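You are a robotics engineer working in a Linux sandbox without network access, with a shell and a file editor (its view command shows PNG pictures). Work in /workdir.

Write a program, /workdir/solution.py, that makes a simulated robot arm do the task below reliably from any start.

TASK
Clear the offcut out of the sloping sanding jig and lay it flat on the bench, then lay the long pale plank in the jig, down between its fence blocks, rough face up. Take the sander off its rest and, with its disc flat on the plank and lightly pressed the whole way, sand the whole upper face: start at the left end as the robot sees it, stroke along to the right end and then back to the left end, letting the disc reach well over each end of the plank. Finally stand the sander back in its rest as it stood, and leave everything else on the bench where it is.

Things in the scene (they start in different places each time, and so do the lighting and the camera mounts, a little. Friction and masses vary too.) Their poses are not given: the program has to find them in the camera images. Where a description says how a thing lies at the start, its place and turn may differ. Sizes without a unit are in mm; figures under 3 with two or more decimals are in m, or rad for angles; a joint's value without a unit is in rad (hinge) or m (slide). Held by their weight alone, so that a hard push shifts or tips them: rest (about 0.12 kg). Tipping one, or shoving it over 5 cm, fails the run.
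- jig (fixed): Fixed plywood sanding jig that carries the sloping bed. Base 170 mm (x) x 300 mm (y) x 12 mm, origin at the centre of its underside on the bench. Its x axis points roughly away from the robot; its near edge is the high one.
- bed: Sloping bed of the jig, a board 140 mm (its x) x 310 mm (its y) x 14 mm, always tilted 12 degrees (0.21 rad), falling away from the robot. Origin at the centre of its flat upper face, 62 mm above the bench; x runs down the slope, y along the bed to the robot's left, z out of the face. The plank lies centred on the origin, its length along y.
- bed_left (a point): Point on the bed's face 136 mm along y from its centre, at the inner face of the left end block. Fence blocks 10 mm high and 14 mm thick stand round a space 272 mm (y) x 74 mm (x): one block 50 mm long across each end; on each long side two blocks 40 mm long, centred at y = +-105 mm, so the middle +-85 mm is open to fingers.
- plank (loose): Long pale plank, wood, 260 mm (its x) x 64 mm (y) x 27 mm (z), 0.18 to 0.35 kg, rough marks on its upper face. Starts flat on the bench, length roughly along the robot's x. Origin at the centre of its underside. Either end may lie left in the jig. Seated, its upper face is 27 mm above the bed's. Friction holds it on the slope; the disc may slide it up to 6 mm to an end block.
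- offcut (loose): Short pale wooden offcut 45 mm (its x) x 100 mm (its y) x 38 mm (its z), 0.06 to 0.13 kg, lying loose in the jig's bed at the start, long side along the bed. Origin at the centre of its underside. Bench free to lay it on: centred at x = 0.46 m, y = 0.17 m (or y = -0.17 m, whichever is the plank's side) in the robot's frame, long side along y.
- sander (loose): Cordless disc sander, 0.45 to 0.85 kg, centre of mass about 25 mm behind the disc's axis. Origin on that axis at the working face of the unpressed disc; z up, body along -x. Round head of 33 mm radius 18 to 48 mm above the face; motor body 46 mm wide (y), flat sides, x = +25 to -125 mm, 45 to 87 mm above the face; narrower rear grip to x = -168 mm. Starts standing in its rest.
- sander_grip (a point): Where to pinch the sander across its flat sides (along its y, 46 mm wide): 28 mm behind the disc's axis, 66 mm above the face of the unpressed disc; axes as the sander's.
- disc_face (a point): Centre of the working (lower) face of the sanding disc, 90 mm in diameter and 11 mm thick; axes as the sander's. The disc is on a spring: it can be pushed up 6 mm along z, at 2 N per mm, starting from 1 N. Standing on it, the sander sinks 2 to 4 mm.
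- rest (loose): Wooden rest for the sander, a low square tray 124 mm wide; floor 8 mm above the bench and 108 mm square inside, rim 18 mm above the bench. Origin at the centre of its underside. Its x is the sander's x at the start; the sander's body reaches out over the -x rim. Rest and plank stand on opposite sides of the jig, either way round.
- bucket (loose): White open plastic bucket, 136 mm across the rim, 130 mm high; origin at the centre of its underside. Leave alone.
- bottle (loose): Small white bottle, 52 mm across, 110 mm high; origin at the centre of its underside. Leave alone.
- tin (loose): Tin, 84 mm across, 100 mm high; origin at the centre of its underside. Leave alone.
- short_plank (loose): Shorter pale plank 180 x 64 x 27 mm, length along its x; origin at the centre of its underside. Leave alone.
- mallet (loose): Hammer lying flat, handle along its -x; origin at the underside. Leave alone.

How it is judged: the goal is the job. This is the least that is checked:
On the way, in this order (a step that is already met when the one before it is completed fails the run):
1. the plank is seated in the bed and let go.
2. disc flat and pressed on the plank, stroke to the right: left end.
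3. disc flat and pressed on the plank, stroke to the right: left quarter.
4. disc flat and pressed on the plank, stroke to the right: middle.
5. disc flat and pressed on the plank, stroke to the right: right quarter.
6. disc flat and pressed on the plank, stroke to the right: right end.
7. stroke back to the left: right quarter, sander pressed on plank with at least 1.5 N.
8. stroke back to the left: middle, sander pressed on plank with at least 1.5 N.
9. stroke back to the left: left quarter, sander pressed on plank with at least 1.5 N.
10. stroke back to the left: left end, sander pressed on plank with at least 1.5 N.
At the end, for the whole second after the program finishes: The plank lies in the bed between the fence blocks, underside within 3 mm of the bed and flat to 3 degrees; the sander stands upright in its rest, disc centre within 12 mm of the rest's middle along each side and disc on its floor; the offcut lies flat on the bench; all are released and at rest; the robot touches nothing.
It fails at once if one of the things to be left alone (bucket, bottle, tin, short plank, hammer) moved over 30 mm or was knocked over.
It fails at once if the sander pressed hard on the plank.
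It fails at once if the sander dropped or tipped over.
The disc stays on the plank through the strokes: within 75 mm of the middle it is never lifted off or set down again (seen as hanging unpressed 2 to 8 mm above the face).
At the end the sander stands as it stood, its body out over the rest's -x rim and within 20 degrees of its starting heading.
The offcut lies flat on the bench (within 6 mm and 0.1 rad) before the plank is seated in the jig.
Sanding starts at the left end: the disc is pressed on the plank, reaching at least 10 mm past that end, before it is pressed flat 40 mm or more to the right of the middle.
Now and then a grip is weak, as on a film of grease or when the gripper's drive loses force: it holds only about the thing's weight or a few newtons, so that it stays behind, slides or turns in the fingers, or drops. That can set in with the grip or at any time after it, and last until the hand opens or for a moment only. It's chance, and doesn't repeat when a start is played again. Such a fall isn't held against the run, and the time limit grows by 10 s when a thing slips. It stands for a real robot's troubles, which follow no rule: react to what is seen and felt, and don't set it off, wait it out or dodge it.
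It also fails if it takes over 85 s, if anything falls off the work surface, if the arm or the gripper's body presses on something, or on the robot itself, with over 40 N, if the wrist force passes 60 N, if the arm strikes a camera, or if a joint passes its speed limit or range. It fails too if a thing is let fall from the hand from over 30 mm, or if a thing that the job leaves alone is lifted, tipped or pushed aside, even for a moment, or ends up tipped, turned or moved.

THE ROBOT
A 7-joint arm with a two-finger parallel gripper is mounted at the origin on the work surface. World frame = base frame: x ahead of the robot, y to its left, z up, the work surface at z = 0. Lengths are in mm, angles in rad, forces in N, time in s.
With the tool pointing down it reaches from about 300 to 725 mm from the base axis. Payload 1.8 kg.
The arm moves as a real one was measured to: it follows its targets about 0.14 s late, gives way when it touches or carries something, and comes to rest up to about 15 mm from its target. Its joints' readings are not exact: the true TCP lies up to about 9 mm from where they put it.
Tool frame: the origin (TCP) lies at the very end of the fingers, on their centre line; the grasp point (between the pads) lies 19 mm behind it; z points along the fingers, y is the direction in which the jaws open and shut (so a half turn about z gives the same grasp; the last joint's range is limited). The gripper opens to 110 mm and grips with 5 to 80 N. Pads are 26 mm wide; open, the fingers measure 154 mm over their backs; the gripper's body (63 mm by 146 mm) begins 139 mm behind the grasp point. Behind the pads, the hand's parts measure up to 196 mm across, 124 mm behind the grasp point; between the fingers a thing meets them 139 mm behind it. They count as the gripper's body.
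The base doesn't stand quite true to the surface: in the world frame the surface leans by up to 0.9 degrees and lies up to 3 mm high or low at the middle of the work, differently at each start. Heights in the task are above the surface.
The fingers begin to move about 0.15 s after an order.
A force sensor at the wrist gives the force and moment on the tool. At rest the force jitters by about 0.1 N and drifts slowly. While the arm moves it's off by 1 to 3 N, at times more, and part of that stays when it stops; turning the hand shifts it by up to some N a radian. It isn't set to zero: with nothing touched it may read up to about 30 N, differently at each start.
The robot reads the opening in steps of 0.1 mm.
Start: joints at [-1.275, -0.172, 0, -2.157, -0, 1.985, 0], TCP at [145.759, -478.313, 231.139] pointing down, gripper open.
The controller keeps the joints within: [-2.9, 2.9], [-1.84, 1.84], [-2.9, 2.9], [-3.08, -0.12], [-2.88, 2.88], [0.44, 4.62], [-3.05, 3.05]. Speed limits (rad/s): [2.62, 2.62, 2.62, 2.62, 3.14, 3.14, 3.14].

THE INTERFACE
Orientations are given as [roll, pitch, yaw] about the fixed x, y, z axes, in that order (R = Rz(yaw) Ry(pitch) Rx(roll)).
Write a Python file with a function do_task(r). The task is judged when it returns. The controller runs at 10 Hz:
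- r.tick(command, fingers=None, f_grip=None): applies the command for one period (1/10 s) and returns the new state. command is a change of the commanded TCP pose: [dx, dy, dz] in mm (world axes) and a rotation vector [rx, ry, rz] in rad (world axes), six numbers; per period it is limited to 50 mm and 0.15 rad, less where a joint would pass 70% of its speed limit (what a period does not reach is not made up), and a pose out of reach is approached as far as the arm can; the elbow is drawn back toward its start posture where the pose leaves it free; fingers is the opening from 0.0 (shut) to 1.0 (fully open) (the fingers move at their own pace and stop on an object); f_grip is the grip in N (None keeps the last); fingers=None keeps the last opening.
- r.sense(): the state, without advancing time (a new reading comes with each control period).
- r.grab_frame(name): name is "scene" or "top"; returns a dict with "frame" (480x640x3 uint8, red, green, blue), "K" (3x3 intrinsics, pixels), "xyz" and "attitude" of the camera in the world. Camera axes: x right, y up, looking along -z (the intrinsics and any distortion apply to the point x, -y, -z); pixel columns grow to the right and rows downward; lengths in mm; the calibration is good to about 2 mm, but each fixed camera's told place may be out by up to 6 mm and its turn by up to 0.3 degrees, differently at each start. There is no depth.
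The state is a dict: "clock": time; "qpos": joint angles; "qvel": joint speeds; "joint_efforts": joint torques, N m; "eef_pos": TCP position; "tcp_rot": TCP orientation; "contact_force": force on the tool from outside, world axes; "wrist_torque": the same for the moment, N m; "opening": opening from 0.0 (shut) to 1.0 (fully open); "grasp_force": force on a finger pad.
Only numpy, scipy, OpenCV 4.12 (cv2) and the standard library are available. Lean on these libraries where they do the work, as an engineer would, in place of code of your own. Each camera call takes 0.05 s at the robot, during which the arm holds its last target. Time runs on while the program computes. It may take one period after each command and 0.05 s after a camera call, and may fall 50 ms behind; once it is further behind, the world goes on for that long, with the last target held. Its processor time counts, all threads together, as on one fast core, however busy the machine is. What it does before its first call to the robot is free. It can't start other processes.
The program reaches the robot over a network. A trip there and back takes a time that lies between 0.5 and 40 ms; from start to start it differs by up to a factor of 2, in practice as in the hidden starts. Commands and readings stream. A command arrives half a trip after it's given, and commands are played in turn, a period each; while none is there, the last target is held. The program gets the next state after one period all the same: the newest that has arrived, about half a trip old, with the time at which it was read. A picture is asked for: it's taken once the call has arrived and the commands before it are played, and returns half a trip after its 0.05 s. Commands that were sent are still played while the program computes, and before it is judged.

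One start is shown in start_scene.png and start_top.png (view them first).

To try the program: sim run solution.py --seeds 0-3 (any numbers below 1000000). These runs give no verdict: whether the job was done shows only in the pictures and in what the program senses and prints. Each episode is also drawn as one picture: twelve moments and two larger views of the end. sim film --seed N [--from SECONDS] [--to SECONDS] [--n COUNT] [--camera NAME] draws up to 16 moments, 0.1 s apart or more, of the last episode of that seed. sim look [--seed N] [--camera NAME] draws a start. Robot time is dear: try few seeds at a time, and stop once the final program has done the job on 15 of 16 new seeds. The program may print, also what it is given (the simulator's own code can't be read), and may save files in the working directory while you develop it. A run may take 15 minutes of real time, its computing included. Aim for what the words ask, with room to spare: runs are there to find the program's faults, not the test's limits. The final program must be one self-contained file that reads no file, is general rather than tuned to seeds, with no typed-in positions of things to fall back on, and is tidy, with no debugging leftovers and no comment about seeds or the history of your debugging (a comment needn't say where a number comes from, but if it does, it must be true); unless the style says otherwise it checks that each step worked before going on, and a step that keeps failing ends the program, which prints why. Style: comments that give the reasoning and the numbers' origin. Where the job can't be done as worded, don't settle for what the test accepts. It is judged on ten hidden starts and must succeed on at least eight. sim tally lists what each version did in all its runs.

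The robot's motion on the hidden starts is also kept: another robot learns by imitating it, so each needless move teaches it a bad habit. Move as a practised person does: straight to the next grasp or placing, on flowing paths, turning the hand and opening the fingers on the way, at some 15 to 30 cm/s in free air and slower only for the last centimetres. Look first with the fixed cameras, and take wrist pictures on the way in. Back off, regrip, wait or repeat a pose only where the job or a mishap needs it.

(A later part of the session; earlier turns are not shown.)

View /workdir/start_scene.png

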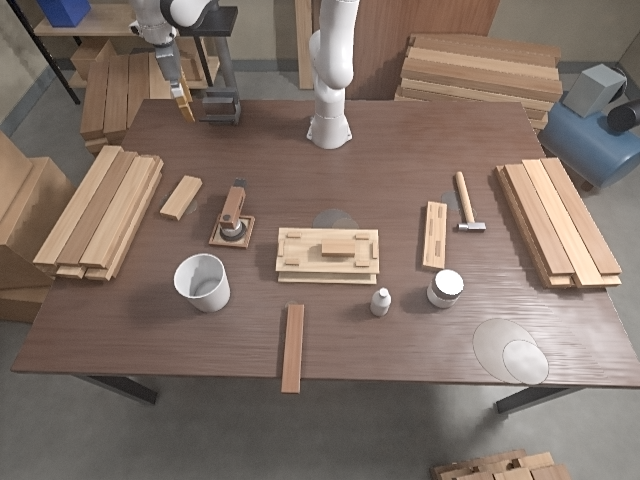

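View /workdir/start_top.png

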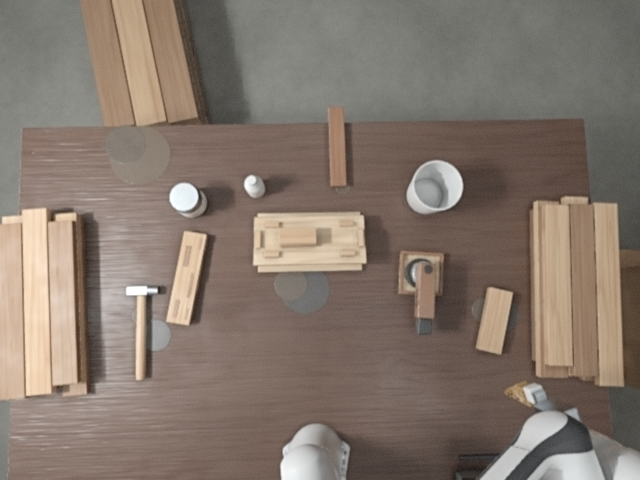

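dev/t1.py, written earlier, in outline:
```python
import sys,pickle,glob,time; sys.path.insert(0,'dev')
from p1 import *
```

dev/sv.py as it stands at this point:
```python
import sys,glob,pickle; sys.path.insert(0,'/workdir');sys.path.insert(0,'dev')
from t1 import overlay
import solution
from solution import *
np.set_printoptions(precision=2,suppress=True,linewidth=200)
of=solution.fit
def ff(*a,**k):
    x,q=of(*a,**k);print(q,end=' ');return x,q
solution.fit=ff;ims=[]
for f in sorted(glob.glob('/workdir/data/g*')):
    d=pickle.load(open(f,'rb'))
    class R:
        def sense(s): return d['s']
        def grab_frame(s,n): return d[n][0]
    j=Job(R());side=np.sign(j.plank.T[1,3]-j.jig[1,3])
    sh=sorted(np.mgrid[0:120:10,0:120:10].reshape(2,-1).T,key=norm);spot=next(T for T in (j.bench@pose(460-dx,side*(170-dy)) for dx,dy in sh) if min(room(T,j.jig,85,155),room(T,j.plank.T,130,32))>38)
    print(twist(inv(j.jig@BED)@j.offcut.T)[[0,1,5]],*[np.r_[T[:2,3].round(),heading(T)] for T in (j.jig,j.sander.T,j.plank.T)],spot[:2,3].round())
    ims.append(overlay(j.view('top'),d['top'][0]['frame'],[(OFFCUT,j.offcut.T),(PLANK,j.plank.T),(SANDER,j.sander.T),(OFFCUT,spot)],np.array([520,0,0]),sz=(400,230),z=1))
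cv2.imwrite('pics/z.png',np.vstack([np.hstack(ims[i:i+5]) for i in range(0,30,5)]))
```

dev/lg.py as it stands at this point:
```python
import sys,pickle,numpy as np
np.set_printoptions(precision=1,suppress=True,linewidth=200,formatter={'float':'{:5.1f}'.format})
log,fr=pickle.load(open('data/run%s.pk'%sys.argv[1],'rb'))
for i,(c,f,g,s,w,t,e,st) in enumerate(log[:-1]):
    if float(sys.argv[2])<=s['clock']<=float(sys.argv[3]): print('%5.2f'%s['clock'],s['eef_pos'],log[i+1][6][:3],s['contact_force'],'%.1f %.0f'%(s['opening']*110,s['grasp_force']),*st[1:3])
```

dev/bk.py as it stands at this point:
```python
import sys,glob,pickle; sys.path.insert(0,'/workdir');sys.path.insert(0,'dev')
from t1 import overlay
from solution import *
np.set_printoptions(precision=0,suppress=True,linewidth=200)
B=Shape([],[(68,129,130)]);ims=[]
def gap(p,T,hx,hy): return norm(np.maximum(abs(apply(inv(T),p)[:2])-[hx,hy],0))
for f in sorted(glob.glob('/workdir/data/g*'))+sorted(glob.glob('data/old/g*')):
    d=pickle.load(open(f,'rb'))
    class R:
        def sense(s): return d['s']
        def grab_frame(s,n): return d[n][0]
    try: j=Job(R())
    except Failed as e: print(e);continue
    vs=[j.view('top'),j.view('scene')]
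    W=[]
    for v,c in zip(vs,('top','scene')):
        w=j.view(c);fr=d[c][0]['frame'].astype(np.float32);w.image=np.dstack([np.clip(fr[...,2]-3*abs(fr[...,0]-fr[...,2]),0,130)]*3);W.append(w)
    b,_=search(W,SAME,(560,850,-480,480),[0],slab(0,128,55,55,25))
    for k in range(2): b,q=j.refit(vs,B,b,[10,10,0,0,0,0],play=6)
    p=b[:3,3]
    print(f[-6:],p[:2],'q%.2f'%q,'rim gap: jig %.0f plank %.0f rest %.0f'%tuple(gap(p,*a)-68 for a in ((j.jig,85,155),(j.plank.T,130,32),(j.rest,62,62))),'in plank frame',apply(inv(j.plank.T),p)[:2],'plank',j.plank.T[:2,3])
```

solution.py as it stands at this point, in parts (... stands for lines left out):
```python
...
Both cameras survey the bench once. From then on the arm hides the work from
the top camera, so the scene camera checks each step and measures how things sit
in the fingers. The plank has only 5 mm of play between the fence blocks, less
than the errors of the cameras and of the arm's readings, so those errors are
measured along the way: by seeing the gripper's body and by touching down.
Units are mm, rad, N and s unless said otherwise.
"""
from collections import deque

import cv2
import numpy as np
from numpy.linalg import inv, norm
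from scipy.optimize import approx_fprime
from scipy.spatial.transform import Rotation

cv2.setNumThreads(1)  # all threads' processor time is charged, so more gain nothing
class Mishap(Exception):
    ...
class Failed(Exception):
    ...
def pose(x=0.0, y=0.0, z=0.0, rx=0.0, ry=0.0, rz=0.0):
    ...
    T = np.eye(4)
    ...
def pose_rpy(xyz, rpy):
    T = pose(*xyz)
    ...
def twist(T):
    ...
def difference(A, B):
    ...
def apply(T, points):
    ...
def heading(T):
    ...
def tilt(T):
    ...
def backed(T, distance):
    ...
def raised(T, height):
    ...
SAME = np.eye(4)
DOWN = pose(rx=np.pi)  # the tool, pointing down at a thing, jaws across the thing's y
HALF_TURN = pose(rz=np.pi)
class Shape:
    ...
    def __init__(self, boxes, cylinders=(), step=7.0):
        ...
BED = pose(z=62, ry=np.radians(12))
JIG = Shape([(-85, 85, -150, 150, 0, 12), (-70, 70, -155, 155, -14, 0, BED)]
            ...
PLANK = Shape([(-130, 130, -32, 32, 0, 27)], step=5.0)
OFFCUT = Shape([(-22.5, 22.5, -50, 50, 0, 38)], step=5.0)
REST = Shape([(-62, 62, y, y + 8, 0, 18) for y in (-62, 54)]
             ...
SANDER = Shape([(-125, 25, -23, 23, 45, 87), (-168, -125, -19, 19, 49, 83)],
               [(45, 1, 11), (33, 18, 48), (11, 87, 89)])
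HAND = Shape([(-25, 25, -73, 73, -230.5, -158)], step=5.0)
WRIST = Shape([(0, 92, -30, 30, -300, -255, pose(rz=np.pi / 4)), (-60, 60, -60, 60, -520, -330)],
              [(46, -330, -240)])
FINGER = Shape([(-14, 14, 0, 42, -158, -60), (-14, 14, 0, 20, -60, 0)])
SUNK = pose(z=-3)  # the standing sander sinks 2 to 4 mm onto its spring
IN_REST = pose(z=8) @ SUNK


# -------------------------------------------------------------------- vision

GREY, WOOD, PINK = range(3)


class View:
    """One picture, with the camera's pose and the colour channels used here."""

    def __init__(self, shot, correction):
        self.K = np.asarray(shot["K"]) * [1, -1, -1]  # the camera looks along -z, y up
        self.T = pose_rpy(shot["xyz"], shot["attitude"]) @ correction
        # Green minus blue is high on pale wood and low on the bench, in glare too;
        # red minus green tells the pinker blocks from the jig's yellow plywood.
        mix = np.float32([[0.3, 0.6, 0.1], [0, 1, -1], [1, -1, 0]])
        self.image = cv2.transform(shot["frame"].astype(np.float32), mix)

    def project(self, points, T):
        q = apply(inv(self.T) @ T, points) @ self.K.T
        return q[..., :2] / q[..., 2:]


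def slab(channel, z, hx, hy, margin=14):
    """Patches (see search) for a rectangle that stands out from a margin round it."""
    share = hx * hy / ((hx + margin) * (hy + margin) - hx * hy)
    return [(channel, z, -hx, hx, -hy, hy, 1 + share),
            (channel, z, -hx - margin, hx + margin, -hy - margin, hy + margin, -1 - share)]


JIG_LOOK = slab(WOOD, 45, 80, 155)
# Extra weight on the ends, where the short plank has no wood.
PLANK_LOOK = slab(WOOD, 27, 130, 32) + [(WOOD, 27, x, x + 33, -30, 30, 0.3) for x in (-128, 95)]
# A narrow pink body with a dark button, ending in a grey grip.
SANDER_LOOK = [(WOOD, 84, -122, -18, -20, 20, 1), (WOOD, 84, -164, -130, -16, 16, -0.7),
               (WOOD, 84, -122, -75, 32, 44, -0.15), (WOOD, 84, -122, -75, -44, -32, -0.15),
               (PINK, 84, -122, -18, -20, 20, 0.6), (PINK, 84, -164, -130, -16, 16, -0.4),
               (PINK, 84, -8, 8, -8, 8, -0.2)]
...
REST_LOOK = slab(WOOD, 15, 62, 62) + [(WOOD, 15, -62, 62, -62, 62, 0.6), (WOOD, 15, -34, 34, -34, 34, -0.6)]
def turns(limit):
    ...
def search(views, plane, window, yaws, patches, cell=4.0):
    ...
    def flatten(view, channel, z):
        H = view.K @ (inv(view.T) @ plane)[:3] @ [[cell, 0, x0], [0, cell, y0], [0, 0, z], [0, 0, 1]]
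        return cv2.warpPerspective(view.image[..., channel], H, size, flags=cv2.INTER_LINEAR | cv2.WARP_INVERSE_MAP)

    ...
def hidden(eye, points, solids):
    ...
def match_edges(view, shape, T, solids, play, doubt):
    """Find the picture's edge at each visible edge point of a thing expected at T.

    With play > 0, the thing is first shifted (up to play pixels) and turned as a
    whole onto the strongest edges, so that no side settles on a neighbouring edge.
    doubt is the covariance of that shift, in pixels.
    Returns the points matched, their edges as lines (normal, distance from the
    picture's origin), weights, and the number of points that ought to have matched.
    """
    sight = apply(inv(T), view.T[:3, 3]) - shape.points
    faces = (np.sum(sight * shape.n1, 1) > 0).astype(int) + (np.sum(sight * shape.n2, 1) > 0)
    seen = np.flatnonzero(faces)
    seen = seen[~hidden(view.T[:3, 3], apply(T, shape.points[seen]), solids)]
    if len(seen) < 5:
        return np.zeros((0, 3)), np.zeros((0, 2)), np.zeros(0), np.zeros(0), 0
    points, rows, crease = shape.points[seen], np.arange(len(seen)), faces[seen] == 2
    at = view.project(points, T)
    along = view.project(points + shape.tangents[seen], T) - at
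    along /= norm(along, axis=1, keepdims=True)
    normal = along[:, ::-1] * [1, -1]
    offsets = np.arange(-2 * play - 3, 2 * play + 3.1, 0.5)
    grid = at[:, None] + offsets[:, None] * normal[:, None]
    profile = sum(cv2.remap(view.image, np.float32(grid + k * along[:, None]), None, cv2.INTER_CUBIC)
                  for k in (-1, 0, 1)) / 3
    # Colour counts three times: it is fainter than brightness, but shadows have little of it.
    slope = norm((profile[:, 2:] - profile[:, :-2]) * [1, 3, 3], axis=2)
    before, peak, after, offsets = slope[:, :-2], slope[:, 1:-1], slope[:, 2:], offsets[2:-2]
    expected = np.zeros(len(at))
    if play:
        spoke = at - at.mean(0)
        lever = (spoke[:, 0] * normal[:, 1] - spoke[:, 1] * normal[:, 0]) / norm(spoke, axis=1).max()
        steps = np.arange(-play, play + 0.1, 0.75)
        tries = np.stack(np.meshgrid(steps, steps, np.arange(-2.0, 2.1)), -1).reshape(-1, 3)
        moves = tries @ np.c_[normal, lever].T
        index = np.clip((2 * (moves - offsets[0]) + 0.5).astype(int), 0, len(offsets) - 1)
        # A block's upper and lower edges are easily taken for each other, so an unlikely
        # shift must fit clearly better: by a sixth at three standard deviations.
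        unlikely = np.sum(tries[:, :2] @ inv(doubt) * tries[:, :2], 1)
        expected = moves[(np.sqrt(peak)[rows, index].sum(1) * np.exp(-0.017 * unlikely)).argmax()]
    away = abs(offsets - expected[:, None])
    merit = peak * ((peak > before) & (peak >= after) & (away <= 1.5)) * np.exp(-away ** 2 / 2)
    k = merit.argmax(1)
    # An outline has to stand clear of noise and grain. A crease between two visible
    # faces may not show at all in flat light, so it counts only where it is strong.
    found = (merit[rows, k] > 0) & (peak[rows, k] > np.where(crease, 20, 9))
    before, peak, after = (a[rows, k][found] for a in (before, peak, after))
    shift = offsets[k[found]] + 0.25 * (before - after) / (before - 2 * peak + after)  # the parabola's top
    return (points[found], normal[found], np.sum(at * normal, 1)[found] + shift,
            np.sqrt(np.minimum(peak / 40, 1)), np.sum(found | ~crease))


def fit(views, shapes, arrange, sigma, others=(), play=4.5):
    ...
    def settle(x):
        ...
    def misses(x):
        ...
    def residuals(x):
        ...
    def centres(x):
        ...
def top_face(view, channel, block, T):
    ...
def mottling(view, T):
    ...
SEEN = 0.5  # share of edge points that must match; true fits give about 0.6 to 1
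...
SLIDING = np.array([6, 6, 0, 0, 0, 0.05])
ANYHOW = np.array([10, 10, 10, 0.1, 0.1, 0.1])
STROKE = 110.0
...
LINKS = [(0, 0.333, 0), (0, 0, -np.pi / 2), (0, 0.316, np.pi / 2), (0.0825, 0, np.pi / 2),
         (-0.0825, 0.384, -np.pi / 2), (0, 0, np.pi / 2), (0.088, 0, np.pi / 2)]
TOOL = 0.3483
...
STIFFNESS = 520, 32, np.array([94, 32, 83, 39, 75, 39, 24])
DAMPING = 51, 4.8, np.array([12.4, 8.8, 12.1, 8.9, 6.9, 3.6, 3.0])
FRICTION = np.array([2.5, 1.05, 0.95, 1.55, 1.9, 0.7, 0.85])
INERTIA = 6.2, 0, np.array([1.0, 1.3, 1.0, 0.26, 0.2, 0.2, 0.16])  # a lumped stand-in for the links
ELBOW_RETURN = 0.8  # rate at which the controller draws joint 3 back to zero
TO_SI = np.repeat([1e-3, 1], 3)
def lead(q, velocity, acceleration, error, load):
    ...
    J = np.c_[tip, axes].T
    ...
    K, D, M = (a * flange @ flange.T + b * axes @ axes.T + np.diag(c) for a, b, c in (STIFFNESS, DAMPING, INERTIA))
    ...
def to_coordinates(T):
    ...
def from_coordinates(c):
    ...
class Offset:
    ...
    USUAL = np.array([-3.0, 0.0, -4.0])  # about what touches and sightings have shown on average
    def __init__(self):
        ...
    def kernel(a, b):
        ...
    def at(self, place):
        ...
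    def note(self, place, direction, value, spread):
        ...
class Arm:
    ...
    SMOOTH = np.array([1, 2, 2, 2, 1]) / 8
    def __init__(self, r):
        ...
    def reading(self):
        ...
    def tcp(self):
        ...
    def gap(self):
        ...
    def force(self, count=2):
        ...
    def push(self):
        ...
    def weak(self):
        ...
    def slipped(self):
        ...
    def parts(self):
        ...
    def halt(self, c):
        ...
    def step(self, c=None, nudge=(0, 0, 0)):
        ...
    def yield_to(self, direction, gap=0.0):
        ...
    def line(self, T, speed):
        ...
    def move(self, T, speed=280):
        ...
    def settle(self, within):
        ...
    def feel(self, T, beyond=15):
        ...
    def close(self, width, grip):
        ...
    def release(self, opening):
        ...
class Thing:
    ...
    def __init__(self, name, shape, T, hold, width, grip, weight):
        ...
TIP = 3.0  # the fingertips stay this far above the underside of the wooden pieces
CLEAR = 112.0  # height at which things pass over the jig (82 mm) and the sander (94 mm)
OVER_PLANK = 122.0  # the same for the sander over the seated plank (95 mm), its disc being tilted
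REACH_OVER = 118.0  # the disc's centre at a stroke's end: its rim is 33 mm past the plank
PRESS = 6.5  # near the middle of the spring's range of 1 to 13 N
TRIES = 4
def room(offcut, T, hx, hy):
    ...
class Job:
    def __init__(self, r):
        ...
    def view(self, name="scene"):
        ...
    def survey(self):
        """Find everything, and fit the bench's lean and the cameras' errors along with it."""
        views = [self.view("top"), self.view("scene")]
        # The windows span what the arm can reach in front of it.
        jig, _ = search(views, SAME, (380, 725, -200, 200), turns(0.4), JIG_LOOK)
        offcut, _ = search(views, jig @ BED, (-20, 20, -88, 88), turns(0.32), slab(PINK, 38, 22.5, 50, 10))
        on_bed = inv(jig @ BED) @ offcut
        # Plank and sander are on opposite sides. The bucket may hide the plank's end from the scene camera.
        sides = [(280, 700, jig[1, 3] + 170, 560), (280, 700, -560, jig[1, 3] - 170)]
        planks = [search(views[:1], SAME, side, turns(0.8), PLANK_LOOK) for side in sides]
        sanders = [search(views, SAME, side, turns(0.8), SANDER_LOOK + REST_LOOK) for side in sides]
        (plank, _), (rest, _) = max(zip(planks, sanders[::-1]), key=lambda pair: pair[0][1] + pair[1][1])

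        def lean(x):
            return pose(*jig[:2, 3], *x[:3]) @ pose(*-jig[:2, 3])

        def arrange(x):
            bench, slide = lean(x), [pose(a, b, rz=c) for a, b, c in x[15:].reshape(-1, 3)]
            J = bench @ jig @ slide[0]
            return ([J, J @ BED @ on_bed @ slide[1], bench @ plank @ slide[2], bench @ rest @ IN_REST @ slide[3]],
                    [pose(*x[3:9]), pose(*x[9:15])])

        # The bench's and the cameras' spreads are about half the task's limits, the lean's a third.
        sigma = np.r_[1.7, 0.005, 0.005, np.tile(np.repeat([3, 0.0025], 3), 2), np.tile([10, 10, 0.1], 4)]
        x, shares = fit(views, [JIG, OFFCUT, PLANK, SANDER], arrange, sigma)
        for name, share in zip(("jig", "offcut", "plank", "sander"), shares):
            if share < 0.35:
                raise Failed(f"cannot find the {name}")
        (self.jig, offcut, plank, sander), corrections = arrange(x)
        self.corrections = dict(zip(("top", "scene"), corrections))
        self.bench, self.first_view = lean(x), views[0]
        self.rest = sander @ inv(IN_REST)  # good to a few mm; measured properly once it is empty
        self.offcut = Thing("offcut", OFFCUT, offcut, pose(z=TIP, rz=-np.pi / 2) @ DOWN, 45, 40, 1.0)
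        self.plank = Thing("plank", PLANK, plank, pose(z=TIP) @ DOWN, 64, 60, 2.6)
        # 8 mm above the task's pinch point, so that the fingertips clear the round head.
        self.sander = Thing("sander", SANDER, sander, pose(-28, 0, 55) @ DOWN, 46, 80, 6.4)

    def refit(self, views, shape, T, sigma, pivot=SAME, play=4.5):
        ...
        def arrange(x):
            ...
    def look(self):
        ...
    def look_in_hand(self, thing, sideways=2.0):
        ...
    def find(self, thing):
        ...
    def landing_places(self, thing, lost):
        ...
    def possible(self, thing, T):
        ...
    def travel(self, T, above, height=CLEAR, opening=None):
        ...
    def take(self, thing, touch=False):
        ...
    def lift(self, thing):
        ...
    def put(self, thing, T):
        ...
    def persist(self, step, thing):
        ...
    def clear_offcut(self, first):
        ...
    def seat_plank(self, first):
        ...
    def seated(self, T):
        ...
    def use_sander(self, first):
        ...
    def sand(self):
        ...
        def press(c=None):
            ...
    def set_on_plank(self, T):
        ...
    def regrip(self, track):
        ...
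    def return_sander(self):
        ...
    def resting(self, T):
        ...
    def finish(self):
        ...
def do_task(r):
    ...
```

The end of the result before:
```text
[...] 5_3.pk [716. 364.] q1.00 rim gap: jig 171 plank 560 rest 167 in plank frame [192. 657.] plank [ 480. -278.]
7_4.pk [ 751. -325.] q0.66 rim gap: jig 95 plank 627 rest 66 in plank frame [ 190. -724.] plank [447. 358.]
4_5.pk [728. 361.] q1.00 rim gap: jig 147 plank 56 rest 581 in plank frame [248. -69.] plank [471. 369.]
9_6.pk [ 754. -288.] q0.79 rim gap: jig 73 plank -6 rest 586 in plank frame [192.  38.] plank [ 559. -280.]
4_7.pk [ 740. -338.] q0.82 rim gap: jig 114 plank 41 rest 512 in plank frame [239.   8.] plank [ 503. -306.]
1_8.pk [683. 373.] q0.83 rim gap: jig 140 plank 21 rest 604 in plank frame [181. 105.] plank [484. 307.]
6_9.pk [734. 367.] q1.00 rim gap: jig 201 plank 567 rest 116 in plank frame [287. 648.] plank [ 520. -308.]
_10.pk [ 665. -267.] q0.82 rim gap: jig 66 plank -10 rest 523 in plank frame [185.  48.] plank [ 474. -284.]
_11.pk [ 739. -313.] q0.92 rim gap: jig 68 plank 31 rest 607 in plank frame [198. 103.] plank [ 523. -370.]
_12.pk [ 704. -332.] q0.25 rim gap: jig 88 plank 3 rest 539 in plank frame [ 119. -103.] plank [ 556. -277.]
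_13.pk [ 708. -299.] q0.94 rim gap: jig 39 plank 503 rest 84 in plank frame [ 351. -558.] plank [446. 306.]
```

```bash
cd /workdir && cp solution.py dev/v10.py && cat > dev/oc.py <<'E'
import sys,glob,pickle; sys.path.insert(0,'/workdir');sys.path.insert(0,'dev')
from t1 import overlay
from solution import *
np.set_printoptions(precision=2,suppress=True,linewidth=200)
ims=[]
for f in sorted(glob.glob('/workdir/data/g*')):
    if f.split('_')[-1][:-3] not in '10 17 19 25 27 29'.split(): continue
    d=pickle.load(open(f,'rb'))
    vs=[View(d[c][0],SAME) for c in('top','scene')]
    jig,_=search(vs, SAME, (380, 725, -200, 200), turns(0.4), JIG_LOOK)
    ims.append(np.hstack([overlay(v,d[c][0]['frame'],[(JIG,jig)],apply(jig,[0,0,60]),sz=(440,300),z=3.2) for v,c in zip(vs,('top','scene'))]))
cv2.imwrite('pics/z.png',np.vstack([np.hstack(ims[i:i+2]) for i in range(0,6,2)]))
E
python dev/oc.py
```

View /workdir/pics/z.png

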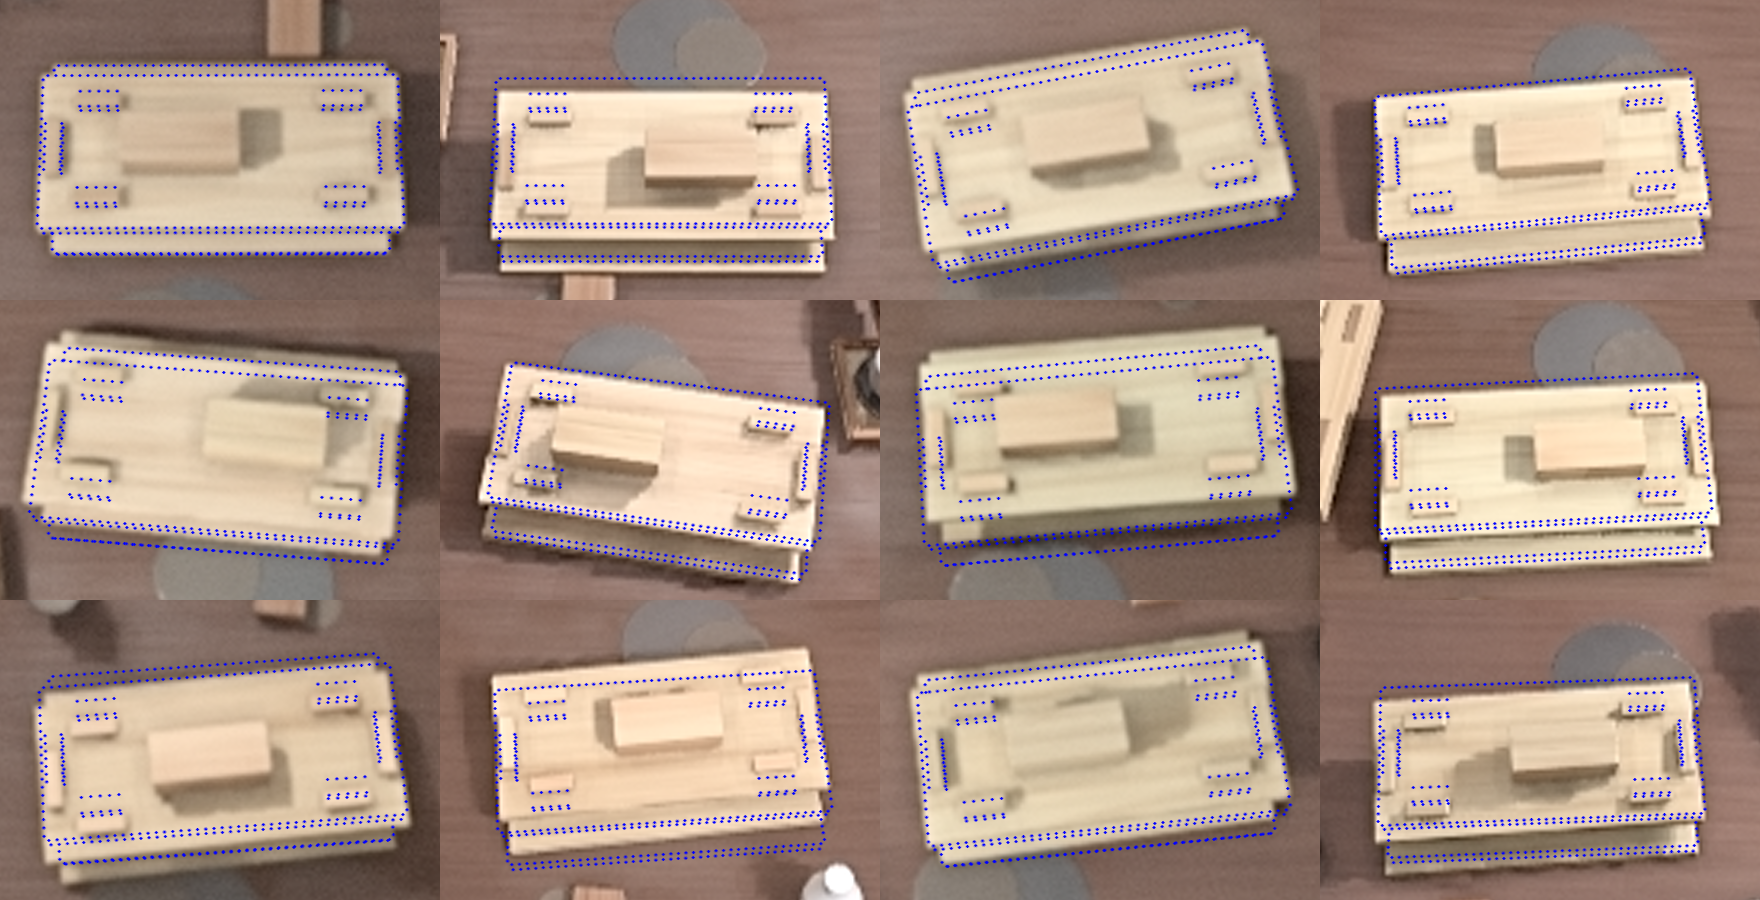

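```bash
cd /workdir && python - <<'E'
s=open('solution.py').read()
def rep(a,b):
    global s
    assert s.count(a)==1,a
    s=s.replace(a,b)
rep("from collections import deque\n","from collections import deque\nfrom functools import cached_property\n")
rep("GREY, WOOD, PINK = range(3)\n","GREY, WOOD, PINK, EDGES = range(4)\n# Colour edges count three times: they are fainter than brightness, but shadows have little of them.\nEDGE_WEIGHTS = np.float32([1, 3, 3])\n")
rep("""        # red minus green tells the pinker blocks from the jig's yellow plywood.
""","""        # red minus green is high on the sander's body.
""")
rep("""    def project(self, points, T):
""","""    @cached_property
    def edges(self):
        \"\"\"Edge strength, compressed so that a dark shadow does not outweigh a faint outline.\"\"\"
        dx, dy = (cv2.Sobel(self.image, -1, k, 1 - k, scale=0.25) for k in (1, 0))
        return cv2.transform(dx * dx + dy * dy, EDGE_WEIGHTS[None] ** 2) ** 0.25

    def project(self, points, T):
""")
rep("""JIG_LOOK = slab""","""def outline(z, hx, hy):
    \"\"\"Patches for a plain rectangle with an edge all round. This finds wood on wood,
    whose tints vary and may be the same.\"\"\"
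    return ([(EDGES, z, -hx, hx, y - 2, y + 2, 1) for y in (-hy, hy)]
            + [(EDGES, z, x - 2, x + 2, -hy, hy, 1) for x in (-hx, hx)]
            + [(EDGES, z, 6 - hx, hx - 6, 6 - hy, hy - 6, -4)])


JIG_LOOK = slab""")
rep("""        return cv2.warpPerspective(view.image[..., channel], H, size,""","""        image = view.edges if channel == EDGES else view.image[..., channel]
        return cv2.warpPerspective(image, H, size,""")
rep("""    # Colour counts three times: it is fainter than brightness, but shadows have little of it.
    slope = norm((profile[:, 2:] - profile[:, :-2]) * [1, 3, 3], axis=2)""","""    slope = norm((profile[:, 2:] - profile[:, :-2]) * EDGE_WEIGHTS, axis=2)""")
rep("""        offcut, _ = search(views, jig @ BED, (-20, 20, -88, 88), turns(0.32), slab(PINK, 38, 22.5, 50, 10))
        on_bed = inv(jig @ BED) @ offcut
""","")
rep("""            J = bench @ jig @ slide[0]
            return ([J, J @ BED @ on_bed @ slide[1], bench @ plank @ slide[2], bench @ rest @ IN_REST @ slide[3]],
                    [pose(*x[3:9]), pose(*x[9:15])])
""","""            return ([bench @ T @ S for T, S in zip((jig, plank, rest @ IN_REST), slide)],
                    [pose(*x[3:9]), pose(*x[9:15])])
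""")
rep("""np.tile([10, 10, 0.1], 4)]
        x, shares = fit(views, [JIG, OFFCUT, PLANK, SANDER], arrange, sigma)
        for name, share in zip(("jig", "offcut", "plank", "sander"), shares):
            if share < 0.35:
                raise Failed(f"cannot find the {name}")
        (self.jig, offcut, plank, sander), corrections = arrange(x)
""","""np.tile([10, 10, 0.1], 3)]
        x, shares = fit(views, [JIG, PLANK, SANDER], arrange, sigma, play=7.5)
        (self.jig, plank, sander), corrections = arrange(x)
        # The offcut is faint against the bed, so it is sought only now that the cameras agree.
        offcut, _ = search(views, self.jig @ BED, (-16, 16, -88, 88), turns(0.32), outline(38, 22.5, 50), cell=2.0)
        offcut, share = self.refit(views, OFFCUT, offcut, SLIDING / 2, play=1.5)
        for name, share in zip(("jig", "plank", "sander", "offcut"), (*shares, share)):
            if share < 0.35:
                raise Failed(f"cannot find the {name}")
""")
open('solution.py','w').write(s)
E
cat > dev/sv.py <<'E'
import sys,glob,pickle,time; sys.path.insert(0,'/workdir');sys.path.insert(0,'dev')
from t1 import overlay
import solution,v10
from solution import *
np.set_printoptions(precision=2,suppress=True,linewidth=200)
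of=solution.fit
def ff(*a,**k):
    x,q=of(*a,**k);print(q,end=' ');return x,q
solution.fit=ff;ims=[]
for f in sorted(glob.glob('/workdir/data/g*'))+sorted(glob.glob('data/old/g*')):
    d=pickle.load(open(f,'rb'))
    class R:
        def sense(s): return d['s']
        def grab_frame(s,n): return d[n][0]
    print(f[-6:],end=' ');t=time.process_time()
    try: j=Job(R())
    except Failed as e: print(e);continue
    t=time.process_time()-t
    try: o=v10.Job(R());df=np.array([norm((a-b)[:3,3]) for a,b in((o.jig,j.jig),(o.plank.T,j.plank.T),(o.sander.T,j.sander.T),(o.offcut.T,j.offcut.T))]).round(1)
    except v10.Failed: df=None
    print('t%.2f'%t,twist(inv(j.jig@BED)@j.offcut.T)[[0,1,5]],df)
    ims.append(np.hstack([overlay(j.view(c),d[c][0]['frame'],[(OFFCUT,j.offcut.T),(JIG,j.jig)],apply(j.jig,[0,0,50]),sz=(230,150),z=1.8) for c in('top','scene')]))
ims+=[ims[0]*0]*4
cv2.imwrite('pics/z.png',np.vstack([np.hstack(ims[i:i+4]) for i in range(0,32,4)]))
E
python dev/sv.py
```

```text
8_0.pk [0.77 0.87 0.77] [0.88] t2.17 [ 0.81 -4.24  0.  ] [0.3 0.3 0.3 0.3]
5_1.pk [0.75 0.74 0.78] [0.67] t2.01 [ -0.46 -35.72   0.  ] [0.2 0.2 0.2 0.2]
6_2.pk [0.83 0.84 0.79] [0.69] t2.15 [ 0.33 38.35  0.  ] [0.1 0.1 0.2 0.1]
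2_3.pk [0.74 0.89 0.77] [0.77] t2.04 [ 1.71  7.76 -0.  ] [0.2 0.2 0.1 0.2]
0_4.pk [0.79 0.73 0.71] [0.65] t2.27 [ 0.69 21.8  -0.  ] [0.1 0.2 0.1 0.2]
1_5.pk [0.77 0.83 0.72] [0.61] t2.31 [ -0.58 -32.65  -0.01] [0.2 0.1 0.2 0.3]
2_6.pk [0.78 0.98 0.73] [0.9] t1.92 [  0.92 -26.87   0.01] [0.3 0.2 0.2 0.1]
1_7.pk [0.78 0.76 0.73] [0.79] t2.57 [  0.87 -37.62  -0.  ] [0.1 0.1 0.2 0.1]
0_8.pk [0.76 0.92 0.75] [0.71] t2.31 [  0.07 -38.24   0.  ] [1.4 1.2 1.1 0.9]
4_9.pk [0.76 0.86 0.79] [0.76] t2.08 [  0.11 -27.84   0.  ] [0.1 0.1 0.2 0.1]
_10.pk [0.84 0.81 0.75] [0.68] t2.38 [ 0.18 33.11  0.  ] None
_11.pk [0.8  0.85 0.73] [0.68] t2.05 [  0.76 -34.69   0.01] [0.1 0.1 0.2 0.1]
_12.pk [0.74 0.89 0.72] [0.89] t2.20 [ 0.43 -0.67 -0.  ] [0.2 0.2 0.3 0.3]
_13.pk [0.78 0.82 0.75] [0.7] t2.47 [ 0.44 43.84  0.  ] [1.6 1.6 0.4 1.2]
_14.pk [0.8  0.87 0.69] [0.85] t2.39 [ 0.17 13.11  0.01] [0.2 0.2 0.1 0.2]
_15.pk [0.76 0.83 0.73] [0.81] t2.57 [  0.56 -34.71   0.  ] [0.2 0.2 0.3 0.2]
_16.pk [0.75 0.97 0.84] [0.61] t2.30 [  0.64 -18.66   0.  ] [0.1 0.1 0.1 0.3]
_17.pk [0.78 1.   0.83] [0.66] t2.05 [-0.64  7.95  0.  ] [0.  0.  0.1 3. ]
_18.pk [0.81 0.84 0.82] [0.91] t2.10 [  0.53 -43.37   0.  ] [0.2 0.2 0.2 0.2]
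_19.pk [0.75 0.78 0.76] [0.77] t2.70 [  1.02 -43.23   0.  ] None
_20.pk [0.82 0.97 0.73] [0.79] t2.14 [0.28 5.56 0.01] [0.1 0.1 0.2 0.1]
_21.pk [0.83 0.74 0.75] [0.68] t2.44 [1.08 0.31 0.  ] [0.1 0.1 0.  0.1]
_22.pk [0.76 0.84 0.75] [0.66] t2.12 [ 0.92 25.85  0.  ] [0.  0.1 0.1 0.1]
_23.pk [0.73 0.92 0.74] [0.66] t2.33 [ 0.09 27.34 -0.  ] [0.1 0.1 0.2 0.1]
_24.pk [0.74 0.87 0.75] [0.71] t2.22 [ 0.36 24.1   0.  ] [0.1 0.1 0.1 0.1]
_25.pk [0.78 0.87 0.74] [0.89] t2.00 [ 0.19 38.63  0.  ] [6.1 5.4 3.8 5.4]
_26.pk [0.78 0.84 0.75] [0.92] t2.31 [  0.81 -36.16   0.  ] [0.1 0.2 0.1 0.2]
_27.pk [0.75 0.84 0.78] [0.94] t2.17 [-0.49  7.42  0.  ] None
_28.pk [0.74 0.87 0.77] [0.87] t2.31 [ 1.24  6.08 -0.  ] [0.1 0.2 0.1 0.1]
_29.pk [0.75 0.92 0.8 ] [0.68] t2.29 [ 0.1  25.45  0.  ] None
0_0.pk [0.8  0.76 0.72] [0.81] t2.48 [ 0.54 -6.88  0.  ] [0.1 0.2 0.2 0.2]
3_1.pk [0.83 0.94 0.8 ] [0.84] t1.81 [ 1.33 36.65 -0.  ] [0.  0.  0.1 0. ]
5_2.pk [0.76 0.8  0.71] [0.76] t2.02 [ 0.48 18.47  0.  ] [0.2 0.2 0.2 0.2]
5_3.pk [0.79 0.95 0.8 ] [0.94] t1.98 [ 0.23 -6.51  0.01] [0.1 0.2 0.3 0.1]
7_4.pk [0.75 0.86 0.73] [0.69] t2.53 [  0.25 -10.82  -0.  ] [0.1 0.2 0.1 0.1]
4_5.pk [0.81 0.84 0.74] [0.79] t2.59 [  1.   -11.79   0.  ] [0.1 0.2 0.2 0.2]
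9_6.pk [0.8  0.78 0.77] [0.85] t2.45 [ 1.31 11.65 -0.01] [0.1 0.1 0.1 0.1]
4_7.pk [0.8  0.94 0.82] [0.81] t1.84 [  0.79 -10.45   0.  ] [0.1 0.1 0.1 0.1]
1_8.pk [0.81 0.71 0.73] [0.86] t1.67 [ 0.8  33.29  0.  ] [0.2 0.2 0.3 0.2]
6_9.pk [0.82 0.92 0.73] [0.94] t1.72 [-0.16 36.99 -0.  ] [0.3 0.2 0.2 0.1]
_10.pk [0.75 0.84 0.73] [0.89] t2.29 [ -0.23 -24.88   0.  ] [0.2 0.1 0.3 0.1]
_11.pk [0.78 0.94 0.78] [0.95] t2.21 [ 0.4 37.8 -0. ] [0.1 0.1 0.3 0.2]
_12.pk [0.84 0.89 0.82] [0.83] t2.27 [  1.05 -33.34  -0.  ] [0.1 0.1 0.1 0.2]
_13.pk [0.74 0.76 0.75] [0.73] t2.30 [ 0.53 39.71 -0.  ] [0.1 0.2 0.  0.1]
```

View /workdir/pics/z.png

```bash
cd /workdir && python dev/lg.py 446648 0 1.5 | head -3; cat > dev/pf.py <<'E'
import sys,glob,pickle,time,cProfile,pstats; sys.path.insert(0,'/workdir');sys.path.insert(0,'dev')
import solution,v10
from solution import *
np.set_printoptions(precision=2,suppress=True,linewidth=200)
fs=sorted(glob.glob('/workdir/data/g*'))+sorted(glob.glob('data/old/g*'))
class R:
    def sense(s): return d['s']
    def grab_frame(s,n): return d[n][0]
d=pickle.load(open(fs[0],'rb'))
for m in (v10,solution):
    p=cProfile.Profile();p.runcall(m.Job,R());pstats.Stats(p).sort_stats('cumtime').print_stats(8)
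for f in fs:
    d=pickle.load(open(f,'rb'));j=Job(R());vs=[j.view('top'),j.view('scene')];y=twist(inv(j.jig@BED)@j.offcut.T)[1]
    S=lambda a,b:search(vs,j.jig@BED,(-16,16,a,b),turns(.32),outline(38,22.5,50),cell=2.)[1]
    print('%.1f/%.1f'%(S(-88,88),max(S(-88,y-8),S(y+8,88))),end='  ')
E
python dev/pf.py | grep -v '^$'
```

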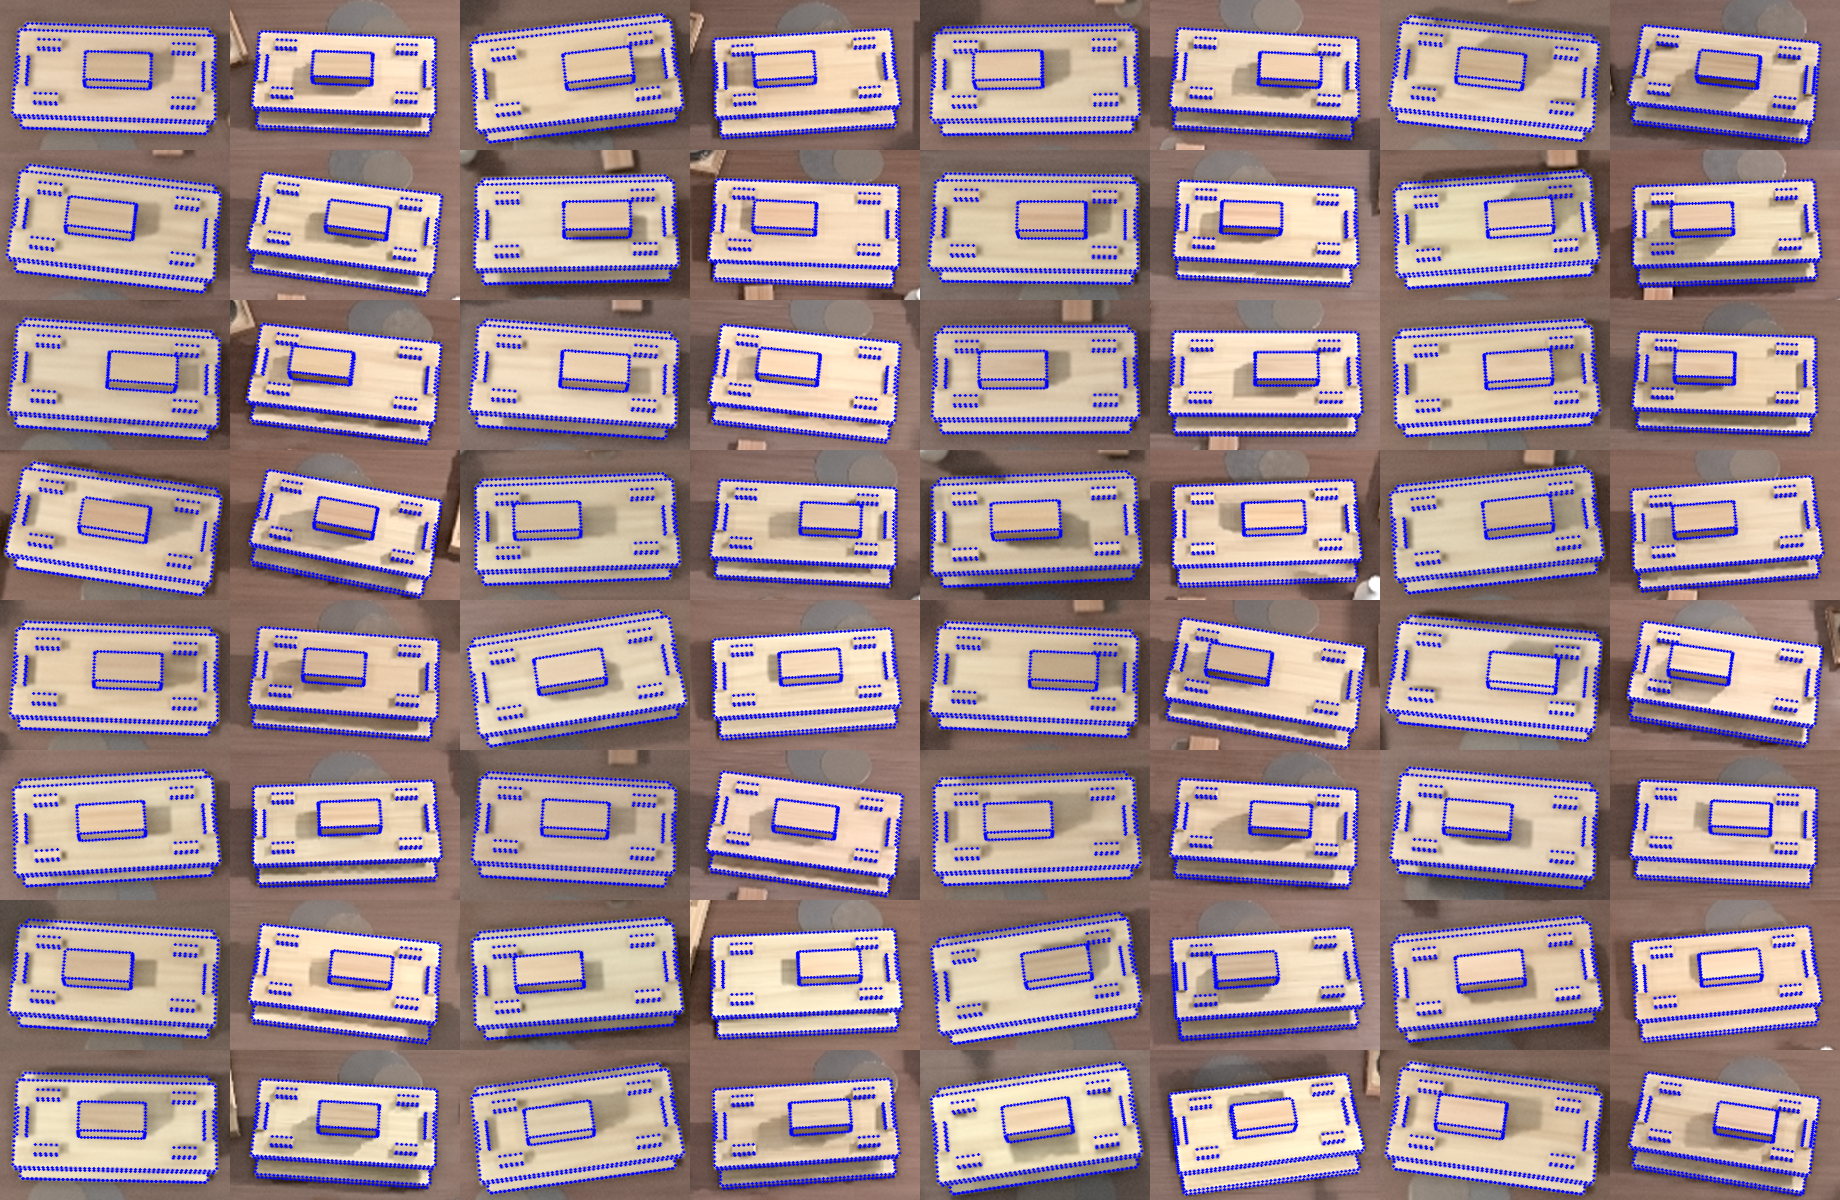

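```text
 0.43 [145.8 -478.1 231.2] [ -0.1  -0.1   0.1] [  1.7   5.9  -1.2] 110.0 0 move travel
 0.53 [147.4 -476.4 230.0] [ -0.4  -0.6   1.0] [  0.5   5.0  -1.5] 106.9 0 move travel
 0.63 [153.5 -470.6 227.2] [ -1.7  -1.6   2.8] [  0.3   5.2  -1.0] 78.1 0 move travel
         74176 function calls (74100 primitive calls) in 0.794 seconds
   Ordered by: cumulative time
   List reduced from 252 to 8 due to restriction <8>
   ncalls  tottime  percall  cumtime  percall filename:lineno(function)
        1    0.002    0.002    0.794    0.794 /workdir/dev/v10.py:579(__init__)
        1    0.001    0.001    0.789    0.789 /workdir/dev/v10.py:590(survey)
        1    0.002    0.002    0.412    0.412 /workdir/dev/v10.py:273(fit)
        6    0.064    0.011    0.346    0.058 /workdir/dev/v10.py:179(search)
      146    0.007    0.000    0.232    0.002 {built-in method builtins.sum}
         64007 function calls (63933 primitive calls) in 0.711 seconds
   Ordered by: cumulative time
   List reduced from 221 to 8 due to restriction <8>
   ncalls  tottime  percall  cumtime  percall filename:lineno(function)
        1    0.000    0.000    0.711    0.711 /workdir/solution.py:596(__init__)
        1    0.000    0.000    0.710    0.710 /workdir/solution.py:607(survey)
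        2    0.004    0.002    0.419    0.209 /workdir/solution.py:290(fit)
        6    0.040    0.007    0.275    0.046 /workdir/solution.py:196(search)
       32    0.093    0.003    0.247    0.008 /workdir/solution.py:240(match_edges)
      146    0.005    0.000    0.221    0.002 {built-in method builtins.sum}
      292    0.001    0.000    0.146    0.000 /workdir/solution.py:222(<genexpr>)
      188    0.145    0.001    0.145    0.001 {matchTemplate}
11.2/6.5  11.8/7.2  14.1/9.2  10.3/6.0  9.5/6.8  12.6/7.9  11.4/8.2  13.0/8.7  13.7/8.8  12.1/7.8  10.7/8.1  10.9/7.5  11.4/6.5  12.6/9.7  12.9/7.7  12.4/7.7  9.1/6.2  12.9/8.1  13.7/9.1  11.8/8.4  10.8/7.4  11.5/7.0  9.8/6.7  10.9/9.2  11.4/7.7  14.0/10.0  10.7/7.3  13.8/9.1  10.2/6.5  10.7/8.4  9.9/7.0  13.9/8.9  12.6/8.4  12.4/7.2  8.7/6.1  11.4/6.8  12.4/7.4  13.0/7.2  12.9/8.6  12.0/7.7  13.2/8.3  13.6/8.4  11.9/7.1  10.7/8.3
```

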